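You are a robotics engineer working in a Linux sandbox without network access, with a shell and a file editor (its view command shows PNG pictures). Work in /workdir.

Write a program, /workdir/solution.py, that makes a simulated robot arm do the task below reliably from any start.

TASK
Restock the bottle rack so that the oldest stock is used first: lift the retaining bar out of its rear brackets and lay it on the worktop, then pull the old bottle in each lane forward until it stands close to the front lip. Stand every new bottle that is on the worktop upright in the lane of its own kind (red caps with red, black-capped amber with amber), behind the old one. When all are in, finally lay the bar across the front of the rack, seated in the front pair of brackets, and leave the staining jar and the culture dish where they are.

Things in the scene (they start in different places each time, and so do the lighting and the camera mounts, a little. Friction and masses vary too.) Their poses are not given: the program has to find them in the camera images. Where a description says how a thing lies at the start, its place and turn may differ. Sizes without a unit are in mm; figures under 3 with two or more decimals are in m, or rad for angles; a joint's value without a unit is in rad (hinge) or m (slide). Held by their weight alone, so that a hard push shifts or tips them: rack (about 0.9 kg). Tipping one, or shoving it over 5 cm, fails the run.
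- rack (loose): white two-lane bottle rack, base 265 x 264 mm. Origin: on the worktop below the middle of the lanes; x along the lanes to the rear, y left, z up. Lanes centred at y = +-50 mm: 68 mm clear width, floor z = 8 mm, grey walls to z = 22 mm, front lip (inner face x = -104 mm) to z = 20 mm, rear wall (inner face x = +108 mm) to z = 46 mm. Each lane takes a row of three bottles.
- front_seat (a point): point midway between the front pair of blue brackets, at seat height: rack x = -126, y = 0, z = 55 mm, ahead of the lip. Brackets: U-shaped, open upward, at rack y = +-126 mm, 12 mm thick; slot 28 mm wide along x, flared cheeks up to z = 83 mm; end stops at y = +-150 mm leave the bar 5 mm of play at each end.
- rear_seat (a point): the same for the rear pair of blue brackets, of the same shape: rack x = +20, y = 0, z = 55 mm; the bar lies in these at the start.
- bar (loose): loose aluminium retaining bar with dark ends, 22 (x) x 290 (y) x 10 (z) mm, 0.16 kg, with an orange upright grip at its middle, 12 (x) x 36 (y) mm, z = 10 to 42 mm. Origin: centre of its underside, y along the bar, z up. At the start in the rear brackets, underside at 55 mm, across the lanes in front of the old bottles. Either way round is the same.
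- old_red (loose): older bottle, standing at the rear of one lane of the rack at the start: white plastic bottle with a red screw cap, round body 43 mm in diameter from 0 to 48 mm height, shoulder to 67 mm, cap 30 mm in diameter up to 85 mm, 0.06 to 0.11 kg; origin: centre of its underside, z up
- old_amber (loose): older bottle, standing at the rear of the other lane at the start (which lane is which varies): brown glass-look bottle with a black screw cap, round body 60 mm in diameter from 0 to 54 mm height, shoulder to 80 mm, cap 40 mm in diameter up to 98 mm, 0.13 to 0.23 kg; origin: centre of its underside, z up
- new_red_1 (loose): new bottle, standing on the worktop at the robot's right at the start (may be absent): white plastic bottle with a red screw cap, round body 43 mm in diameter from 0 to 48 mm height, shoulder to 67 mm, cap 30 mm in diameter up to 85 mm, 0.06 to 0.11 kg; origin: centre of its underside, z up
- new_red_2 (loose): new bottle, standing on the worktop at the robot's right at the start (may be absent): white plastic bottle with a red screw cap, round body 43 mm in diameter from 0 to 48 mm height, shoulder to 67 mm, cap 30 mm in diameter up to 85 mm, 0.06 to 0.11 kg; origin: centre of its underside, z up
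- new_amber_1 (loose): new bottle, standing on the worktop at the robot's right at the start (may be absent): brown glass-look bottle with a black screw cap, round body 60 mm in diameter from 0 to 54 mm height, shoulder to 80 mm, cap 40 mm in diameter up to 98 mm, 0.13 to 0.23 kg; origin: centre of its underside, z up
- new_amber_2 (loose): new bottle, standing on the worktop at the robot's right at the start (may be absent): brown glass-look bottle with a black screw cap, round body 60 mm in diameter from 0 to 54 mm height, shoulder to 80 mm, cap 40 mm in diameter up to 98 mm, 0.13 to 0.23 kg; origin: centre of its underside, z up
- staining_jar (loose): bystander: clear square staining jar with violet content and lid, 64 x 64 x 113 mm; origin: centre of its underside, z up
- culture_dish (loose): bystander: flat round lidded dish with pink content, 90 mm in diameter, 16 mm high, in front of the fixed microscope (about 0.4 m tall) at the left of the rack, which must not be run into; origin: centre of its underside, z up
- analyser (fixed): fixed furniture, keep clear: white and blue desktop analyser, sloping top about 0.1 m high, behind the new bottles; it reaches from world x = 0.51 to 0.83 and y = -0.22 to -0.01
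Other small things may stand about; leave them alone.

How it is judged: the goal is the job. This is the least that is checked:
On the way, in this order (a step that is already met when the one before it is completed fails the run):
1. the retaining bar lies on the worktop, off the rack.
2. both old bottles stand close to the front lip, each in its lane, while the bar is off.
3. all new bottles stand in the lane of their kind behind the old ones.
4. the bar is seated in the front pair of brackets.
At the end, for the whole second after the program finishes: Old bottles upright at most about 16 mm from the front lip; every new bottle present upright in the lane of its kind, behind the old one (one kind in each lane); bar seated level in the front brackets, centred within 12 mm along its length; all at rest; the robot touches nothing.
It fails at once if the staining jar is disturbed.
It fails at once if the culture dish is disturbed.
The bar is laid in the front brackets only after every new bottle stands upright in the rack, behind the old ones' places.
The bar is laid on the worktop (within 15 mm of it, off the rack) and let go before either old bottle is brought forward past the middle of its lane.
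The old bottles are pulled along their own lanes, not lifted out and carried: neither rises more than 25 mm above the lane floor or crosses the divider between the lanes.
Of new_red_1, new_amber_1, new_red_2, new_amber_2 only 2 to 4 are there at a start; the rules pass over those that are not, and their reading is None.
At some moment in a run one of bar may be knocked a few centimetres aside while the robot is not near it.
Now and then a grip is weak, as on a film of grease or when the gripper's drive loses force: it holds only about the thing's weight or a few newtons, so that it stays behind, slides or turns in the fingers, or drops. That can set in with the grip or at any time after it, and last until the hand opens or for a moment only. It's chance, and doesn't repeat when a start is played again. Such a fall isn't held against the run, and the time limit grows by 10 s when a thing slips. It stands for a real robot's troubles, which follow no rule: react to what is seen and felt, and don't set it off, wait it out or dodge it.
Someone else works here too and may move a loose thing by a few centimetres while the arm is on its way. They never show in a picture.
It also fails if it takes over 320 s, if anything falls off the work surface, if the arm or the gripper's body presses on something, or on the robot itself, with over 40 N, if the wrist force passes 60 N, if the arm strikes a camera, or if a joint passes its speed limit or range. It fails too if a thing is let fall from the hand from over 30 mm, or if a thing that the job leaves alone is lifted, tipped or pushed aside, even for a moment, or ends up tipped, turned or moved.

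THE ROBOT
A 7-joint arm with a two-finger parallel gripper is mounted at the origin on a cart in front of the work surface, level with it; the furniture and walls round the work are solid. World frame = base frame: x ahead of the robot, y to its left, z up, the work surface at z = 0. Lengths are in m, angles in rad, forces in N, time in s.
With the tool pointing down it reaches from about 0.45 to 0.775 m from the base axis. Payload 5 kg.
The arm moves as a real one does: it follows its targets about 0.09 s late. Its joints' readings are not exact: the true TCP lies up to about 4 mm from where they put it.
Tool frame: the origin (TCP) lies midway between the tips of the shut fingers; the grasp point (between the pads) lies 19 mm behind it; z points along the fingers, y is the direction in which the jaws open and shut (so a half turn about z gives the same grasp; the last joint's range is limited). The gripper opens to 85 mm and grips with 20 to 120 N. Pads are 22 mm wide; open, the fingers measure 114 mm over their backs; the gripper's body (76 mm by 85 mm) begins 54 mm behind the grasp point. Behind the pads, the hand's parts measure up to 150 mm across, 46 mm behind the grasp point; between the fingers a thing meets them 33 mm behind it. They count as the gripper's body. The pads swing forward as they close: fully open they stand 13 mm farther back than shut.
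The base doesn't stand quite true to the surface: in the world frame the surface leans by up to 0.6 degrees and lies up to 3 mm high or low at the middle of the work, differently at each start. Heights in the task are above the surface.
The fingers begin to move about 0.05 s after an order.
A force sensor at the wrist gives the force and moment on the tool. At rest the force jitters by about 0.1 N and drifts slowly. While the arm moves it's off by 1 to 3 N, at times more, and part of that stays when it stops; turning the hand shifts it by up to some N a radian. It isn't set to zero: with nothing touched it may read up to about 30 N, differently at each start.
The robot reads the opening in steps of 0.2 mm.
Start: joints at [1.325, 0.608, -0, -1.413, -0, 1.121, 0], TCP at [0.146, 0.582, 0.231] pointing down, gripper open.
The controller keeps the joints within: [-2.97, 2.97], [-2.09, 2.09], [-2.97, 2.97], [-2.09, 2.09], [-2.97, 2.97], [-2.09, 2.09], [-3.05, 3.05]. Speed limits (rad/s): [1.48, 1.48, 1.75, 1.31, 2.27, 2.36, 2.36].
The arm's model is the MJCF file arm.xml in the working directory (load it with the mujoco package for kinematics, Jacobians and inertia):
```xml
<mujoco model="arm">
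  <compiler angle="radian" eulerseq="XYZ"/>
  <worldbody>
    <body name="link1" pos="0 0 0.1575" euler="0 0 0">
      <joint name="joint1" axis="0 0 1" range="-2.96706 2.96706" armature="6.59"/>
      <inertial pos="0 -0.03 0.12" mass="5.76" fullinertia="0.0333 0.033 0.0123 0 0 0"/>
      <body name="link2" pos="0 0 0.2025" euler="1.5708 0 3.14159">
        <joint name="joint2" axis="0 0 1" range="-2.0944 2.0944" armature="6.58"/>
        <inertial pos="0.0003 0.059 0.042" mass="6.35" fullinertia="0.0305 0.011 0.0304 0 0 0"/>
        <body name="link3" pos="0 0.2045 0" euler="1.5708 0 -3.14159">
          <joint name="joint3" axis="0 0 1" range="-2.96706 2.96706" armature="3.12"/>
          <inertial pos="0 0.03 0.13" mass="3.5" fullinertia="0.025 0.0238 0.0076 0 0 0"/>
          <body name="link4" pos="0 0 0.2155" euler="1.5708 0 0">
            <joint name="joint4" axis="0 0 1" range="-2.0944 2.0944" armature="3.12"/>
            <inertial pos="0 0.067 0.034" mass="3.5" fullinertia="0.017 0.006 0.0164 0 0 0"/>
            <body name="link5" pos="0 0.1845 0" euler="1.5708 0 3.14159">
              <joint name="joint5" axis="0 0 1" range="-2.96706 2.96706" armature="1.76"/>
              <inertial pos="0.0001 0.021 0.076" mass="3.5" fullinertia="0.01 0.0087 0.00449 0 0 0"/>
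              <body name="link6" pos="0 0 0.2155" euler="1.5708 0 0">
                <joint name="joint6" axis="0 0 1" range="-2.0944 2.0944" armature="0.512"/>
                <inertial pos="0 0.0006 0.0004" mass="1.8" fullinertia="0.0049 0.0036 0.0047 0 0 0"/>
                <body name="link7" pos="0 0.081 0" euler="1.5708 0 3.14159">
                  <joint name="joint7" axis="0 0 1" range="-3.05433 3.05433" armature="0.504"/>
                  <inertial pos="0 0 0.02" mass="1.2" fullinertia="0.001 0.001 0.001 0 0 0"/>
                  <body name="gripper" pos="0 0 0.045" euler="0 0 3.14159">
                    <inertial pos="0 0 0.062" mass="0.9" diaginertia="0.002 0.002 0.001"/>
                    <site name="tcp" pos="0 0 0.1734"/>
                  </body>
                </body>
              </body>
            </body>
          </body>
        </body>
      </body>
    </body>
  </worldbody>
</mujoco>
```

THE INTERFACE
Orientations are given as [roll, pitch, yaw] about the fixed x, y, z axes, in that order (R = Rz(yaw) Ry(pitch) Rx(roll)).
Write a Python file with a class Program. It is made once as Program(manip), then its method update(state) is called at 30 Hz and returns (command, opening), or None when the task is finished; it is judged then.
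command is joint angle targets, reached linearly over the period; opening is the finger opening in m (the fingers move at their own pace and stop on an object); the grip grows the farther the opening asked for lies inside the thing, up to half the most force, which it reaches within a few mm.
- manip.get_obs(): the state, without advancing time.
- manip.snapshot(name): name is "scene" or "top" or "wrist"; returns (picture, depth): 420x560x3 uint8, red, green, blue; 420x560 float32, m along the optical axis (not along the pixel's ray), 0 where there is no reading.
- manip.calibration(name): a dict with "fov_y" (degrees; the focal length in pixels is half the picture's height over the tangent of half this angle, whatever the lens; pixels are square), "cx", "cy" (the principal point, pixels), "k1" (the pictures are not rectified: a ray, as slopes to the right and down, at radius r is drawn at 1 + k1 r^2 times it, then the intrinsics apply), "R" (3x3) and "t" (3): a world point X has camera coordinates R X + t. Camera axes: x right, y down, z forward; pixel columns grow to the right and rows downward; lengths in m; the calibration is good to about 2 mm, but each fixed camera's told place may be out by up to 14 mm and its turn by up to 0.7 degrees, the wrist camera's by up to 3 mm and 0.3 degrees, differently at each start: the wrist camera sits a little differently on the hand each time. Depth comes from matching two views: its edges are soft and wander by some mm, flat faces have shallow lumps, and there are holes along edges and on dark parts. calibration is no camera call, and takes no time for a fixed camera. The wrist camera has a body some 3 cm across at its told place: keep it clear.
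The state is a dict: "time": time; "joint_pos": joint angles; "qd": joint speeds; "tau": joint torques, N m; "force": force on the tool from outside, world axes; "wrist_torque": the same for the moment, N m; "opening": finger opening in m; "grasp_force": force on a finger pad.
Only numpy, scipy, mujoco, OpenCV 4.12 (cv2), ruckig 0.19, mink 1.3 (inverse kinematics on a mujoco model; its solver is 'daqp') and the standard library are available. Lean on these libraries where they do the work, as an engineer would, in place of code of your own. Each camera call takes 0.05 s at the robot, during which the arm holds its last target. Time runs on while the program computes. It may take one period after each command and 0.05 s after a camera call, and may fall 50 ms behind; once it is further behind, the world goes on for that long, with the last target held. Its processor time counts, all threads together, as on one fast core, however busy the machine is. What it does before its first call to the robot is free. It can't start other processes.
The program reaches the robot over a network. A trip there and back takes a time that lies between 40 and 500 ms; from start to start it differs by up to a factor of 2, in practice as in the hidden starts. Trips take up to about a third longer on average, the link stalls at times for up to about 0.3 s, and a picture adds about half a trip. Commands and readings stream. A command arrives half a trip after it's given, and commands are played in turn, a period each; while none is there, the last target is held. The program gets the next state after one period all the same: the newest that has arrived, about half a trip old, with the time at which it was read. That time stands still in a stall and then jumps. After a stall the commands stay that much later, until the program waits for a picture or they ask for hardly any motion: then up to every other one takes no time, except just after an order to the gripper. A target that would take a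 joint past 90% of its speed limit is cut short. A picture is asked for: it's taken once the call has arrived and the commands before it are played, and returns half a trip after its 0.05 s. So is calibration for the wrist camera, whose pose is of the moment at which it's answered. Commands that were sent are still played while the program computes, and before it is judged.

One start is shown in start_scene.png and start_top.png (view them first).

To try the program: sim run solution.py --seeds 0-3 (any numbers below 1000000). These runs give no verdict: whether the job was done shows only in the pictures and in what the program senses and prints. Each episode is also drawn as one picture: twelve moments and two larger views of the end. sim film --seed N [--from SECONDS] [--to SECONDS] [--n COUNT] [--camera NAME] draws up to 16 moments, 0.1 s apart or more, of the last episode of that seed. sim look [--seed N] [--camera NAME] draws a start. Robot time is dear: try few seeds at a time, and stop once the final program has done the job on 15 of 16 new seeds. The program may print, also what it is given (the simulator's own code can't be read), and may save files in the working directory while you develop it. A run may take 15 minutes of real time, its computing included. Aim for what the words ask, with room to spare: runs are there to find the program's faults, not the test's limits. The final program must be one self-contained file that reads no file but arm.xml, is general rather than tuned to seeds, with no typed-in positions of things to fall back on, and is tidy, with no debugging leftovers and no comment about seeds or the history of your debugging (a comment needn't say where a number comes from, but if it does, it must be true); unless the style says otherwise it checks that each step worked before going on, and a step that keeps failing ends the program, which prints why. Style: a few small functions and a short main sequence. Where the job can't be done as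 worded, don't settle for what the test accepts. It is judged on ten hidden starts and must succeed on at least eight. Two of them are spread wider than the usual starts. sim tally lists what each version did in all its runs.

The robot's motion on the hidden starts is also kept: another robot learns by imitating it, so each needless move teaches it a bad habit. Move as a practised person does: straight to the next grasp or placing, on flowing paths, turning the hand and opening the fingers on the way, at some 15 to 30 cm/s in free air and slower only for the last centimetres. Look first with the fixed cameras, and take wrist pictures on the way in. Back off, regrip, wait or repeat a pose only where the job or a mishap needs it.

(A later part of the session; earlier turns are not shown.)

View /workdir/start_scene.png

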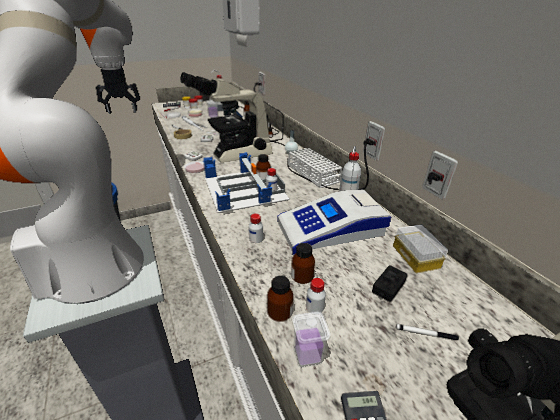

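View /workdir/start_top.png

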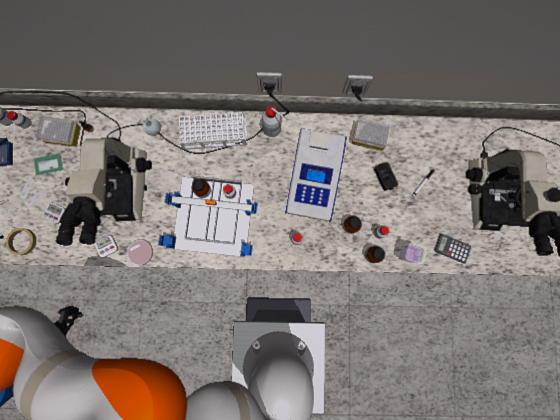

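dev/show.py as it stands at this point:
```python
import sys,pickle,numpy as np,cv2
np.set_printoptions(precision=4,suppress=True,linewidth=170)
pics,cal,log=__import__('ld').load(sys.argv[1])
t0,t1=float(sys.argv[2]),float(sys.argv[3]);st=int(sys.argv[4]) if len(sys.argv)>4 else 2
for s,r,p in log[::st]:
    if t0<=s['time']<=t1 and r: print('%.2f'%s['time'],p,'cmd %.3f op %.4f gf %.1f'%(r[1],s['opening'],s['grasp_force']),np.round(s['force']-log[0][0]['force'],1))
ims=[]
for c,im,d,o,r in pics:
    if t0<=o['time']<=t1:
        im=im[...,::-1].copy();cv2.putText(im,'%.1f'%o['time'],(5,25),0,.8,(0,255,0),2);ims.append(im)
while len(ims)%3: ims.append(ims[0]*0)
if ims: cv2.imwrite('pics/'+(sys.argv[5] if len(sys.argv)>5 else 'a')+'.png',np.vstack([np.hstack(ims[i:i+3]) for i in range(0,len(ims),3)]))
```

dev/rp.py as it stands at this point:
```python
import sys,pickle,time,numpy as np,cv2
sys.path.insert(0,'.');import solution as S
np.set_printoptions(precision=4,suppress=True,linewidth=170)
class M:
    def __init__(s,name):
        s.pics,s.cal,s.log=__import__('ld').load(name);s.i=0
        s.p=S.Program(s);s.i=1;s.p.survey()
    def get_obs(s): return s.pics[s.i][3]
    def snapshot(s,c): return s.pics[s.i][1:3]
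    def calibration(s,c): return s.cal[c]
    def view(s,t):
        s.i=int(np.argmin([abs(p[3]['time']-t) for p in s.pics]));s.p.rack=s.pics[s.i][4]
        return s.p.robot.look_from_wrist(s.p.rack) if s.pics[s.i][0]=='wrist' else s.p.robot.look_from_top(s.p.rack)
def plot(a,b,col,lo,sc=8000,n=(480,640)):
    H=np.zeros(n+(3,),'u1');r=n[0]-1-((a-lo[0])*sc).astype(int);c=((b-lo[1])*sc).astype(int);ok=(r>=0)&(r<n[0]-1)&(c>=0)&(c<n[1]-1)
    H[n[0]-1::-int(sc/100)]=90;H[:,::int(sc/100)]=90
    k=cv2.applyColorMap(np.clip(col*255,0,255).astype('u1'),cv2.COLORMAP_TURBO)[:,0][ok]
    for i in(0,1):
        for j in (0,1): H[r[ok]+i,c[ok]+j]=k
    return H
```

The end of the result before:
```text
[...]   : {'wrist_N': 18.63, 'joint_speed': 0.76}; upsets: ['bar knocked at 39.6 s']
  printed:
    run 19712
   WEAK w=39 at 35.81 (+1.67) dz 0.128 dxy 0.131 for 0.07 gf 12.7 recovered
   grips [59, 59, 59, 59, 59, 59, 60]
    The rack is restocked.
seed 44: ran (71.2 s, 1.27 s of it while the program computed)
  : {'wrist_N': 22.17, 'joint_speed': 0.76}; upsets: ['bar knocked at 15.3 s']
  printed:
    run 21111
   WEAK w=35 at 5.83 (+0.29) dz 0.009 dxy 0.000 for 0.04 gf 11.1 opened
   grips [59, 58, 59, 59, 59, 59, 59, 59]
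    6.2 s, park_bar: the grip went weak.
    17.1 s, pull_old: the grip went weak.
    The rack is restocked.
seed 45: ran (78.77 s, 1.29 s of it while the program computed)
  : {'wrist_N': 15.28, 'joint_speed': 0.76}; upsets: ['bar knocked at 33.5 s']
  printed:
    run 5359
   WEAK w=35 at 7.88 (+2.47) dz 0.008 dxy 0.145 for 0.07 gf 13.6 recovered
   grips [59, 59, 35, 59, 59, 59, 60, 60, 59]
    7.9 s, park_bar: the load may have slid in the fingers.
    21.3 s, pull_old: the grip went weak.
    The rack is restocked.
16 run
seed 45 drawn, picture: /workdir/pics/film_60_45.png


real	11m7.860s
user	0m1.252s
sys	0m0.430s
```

```bash
cd /workdir; python dev/show.py 3496 0 9 9999 a; cat > dev/stat.py <<'E'
from rp import *
import glob,ld
for n in sys.argv[1:] or [f[9:-4] for f in sorted(glob.glob('data/run_*'))]:
    m=M(n);out=[];log=m.log
    for p in m.pics[3:]:
        if p[0]!='wrist':continue
        v=m.view(p[3]['time']);z=m.p.robot.tool()[0]
        if z[2]>.12 or z[2]<.05: continue
        try:r=S.refine_rack(v,m.p.rack)
        except S.Mishap: continue
        B=[b for b in S.find_bottles(v) if S.gap(b.top,z)<.02]
        if B: l=S.to_local(r,B[0].top)*1000;out.append('%s(%.1f,%.1f)'%(B[0].kind.name[0],l[0],l[1]-50*np.sign(l[1])))
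        else:
            try: l=S.to_local(r,S.find_bar(v,r).origin)*1000;out.append('bar(%.1f,%.1f,%.1f)'%(l[0]+126,l[1],l[2]))
            except S.Mishap: pass
    f0=log[0][0]['force'];k=max(log,key=lambda l:np.linalg.norm(l[0]['force']-f0))
    print(n,*out,'| peak %.0f at %.1f op %.3f cmd %.3f'%(np.linalg.norm(k[0]['force']-f0),k[0]['time'],k[0]['opening'],k[1][1] if k[1] else 0))
E
OMP_NUM_THREADS=1 python dev/stat.py
```

View /workdir/pics/a.png

```text
0.31 [0.146  0.5819 0.2313 1.3249 0.     0.    ] cmd 0.062 op 0.0854 gf 0.0 [0. 0. 0.]
16267 r(-77.3,-0.5) a(-68.3,-0.1) a(-1.6,0.2) r(-26.0,2.6) a(66.6,1.7) r(25.6,2.1) bar(-1.3,-0.5,54.8) | peak 30 at 24.4 op 0.037 cmd 0.034
18538 a(-69.8,-0.5) r(-77.6,1.0) r(-27.4,2.4) a(-2.5,0.5) r(23.7,1.8) bar(-1.5,0.6,55.0) | peak 19 at 40.7 op 0.038 cmd 0.034
19712 a(-68.5,0.4) r(-76.9,0.6) r(-26.6,1.9) a(-3.9,-0.4) a(66.5,-0.2) bar(-0.4,0.7,55.1) | peak 24 at 44.5 op 0.037 cmd 0.034
20871 a(-69.7,2.0) r(-76.9,0.6) a(-1.2,1.5) r(-26.8,2.1) a(66.6,1.3) bar(-1.0,0.0,54.5) | peak 26 at 26.0 op 0.037 cmd 0.034
21111 a(-69.3,-2.4) r(-77.3,1.7) a(-2.0,0.4) r(-27.5,0.8) a(65.8,0.5) bar(-1.6,-0.2,55.0) | peak 30 at 33.2 op 0.037 cmd 0.034
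21804 a(-68.2,1.8) r(-76.4,-0.8) r(-27.2,2.0) r(24.1,1.1) bar(-1.8,-0.7,55.1) | peak 18 at 25.3 op 0.029 cmd 0.024
21880 r(-76.8,1.4) a(-69.5,0.6) a(-2.2,1.5) r(-26.7,1.1) r(24.0,1.5) bar(-1.4,-0.0,55.0) | peak 24 at 26.0 op 0.038 cmd 0.034
24852 r(-77.1,1.0) a(-68.7,-2.3) a(-2.1,0.9) r(-26.5,2.3) r(23.6,0.6) a(66.4,2.0) bar(-1.1,-0.3,55.0) | peak 23 at 30.6 op 0.037 cmd 0.034
2522 a(-68.8,-1.0) r(-77.2,-0.5) r(-26.7,1.2) r(23.0,2.2) bar(-1.0,0.2,54.9) | peak 20 at 49.2 op 0.036 cmd 0.030
2743 a(-68.7,0.6) r(-77.7,1.4) r(-27.2,1.2) a(-2.1,-0.1) a(66.6,0.1) r(24.9,2.2) bar(-1.9,-0.5,54.9) | peak 26 at 42.3 op 0.038 cmd 0.034
3330 a(-67.6,0.2) r(-76.5,-1.3) a(-1.0,-0.2) a(66.8,2.1) r(-26.7,1.1) bar(-1.3,-1.2,54.7) | peak 25 at 24.8 op 0.037 cmd 0.034
3496 | peak 6 at 3.5 op 0.062 cmd 0.062
5359 r(-76.7,-0.5) a(-68.6,1.1) r(-27.0,1.4) r(24.8,2.1) a(-2.2,-0.0) a(66.2,1.0) bar(-1.3,-0.6,54.9) | peak 20 at 51.4 op 0.039 cmd 0.034
6052 a(-67.2,-1.6) r(-76.8,1.3) a(-1.1,1.2) a(66.9,0.9) bar(-1.4,0.2,55.0) | peak 26 at 34.7 op 0.038 cmd 0.034
6764 r(-78.3,0.7) a(-68.8,1.4) a(-1.7,1.1) r(-27.0,0.5) r(23.4,-0.4) bar(-1.5,-0.4,55.0) | peak 24 at 24.0 op 0.037 cmd 0.034
759 r(-77.3,0.7) a(-65.3,-0.5) r(-28.8,-0.1) a(-1.2,0.4) a(65.9,-0.3) bar(-2.0,-1.3,54.9) | peak 37 at 21.5 op 0.036 cmd 0.066
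```

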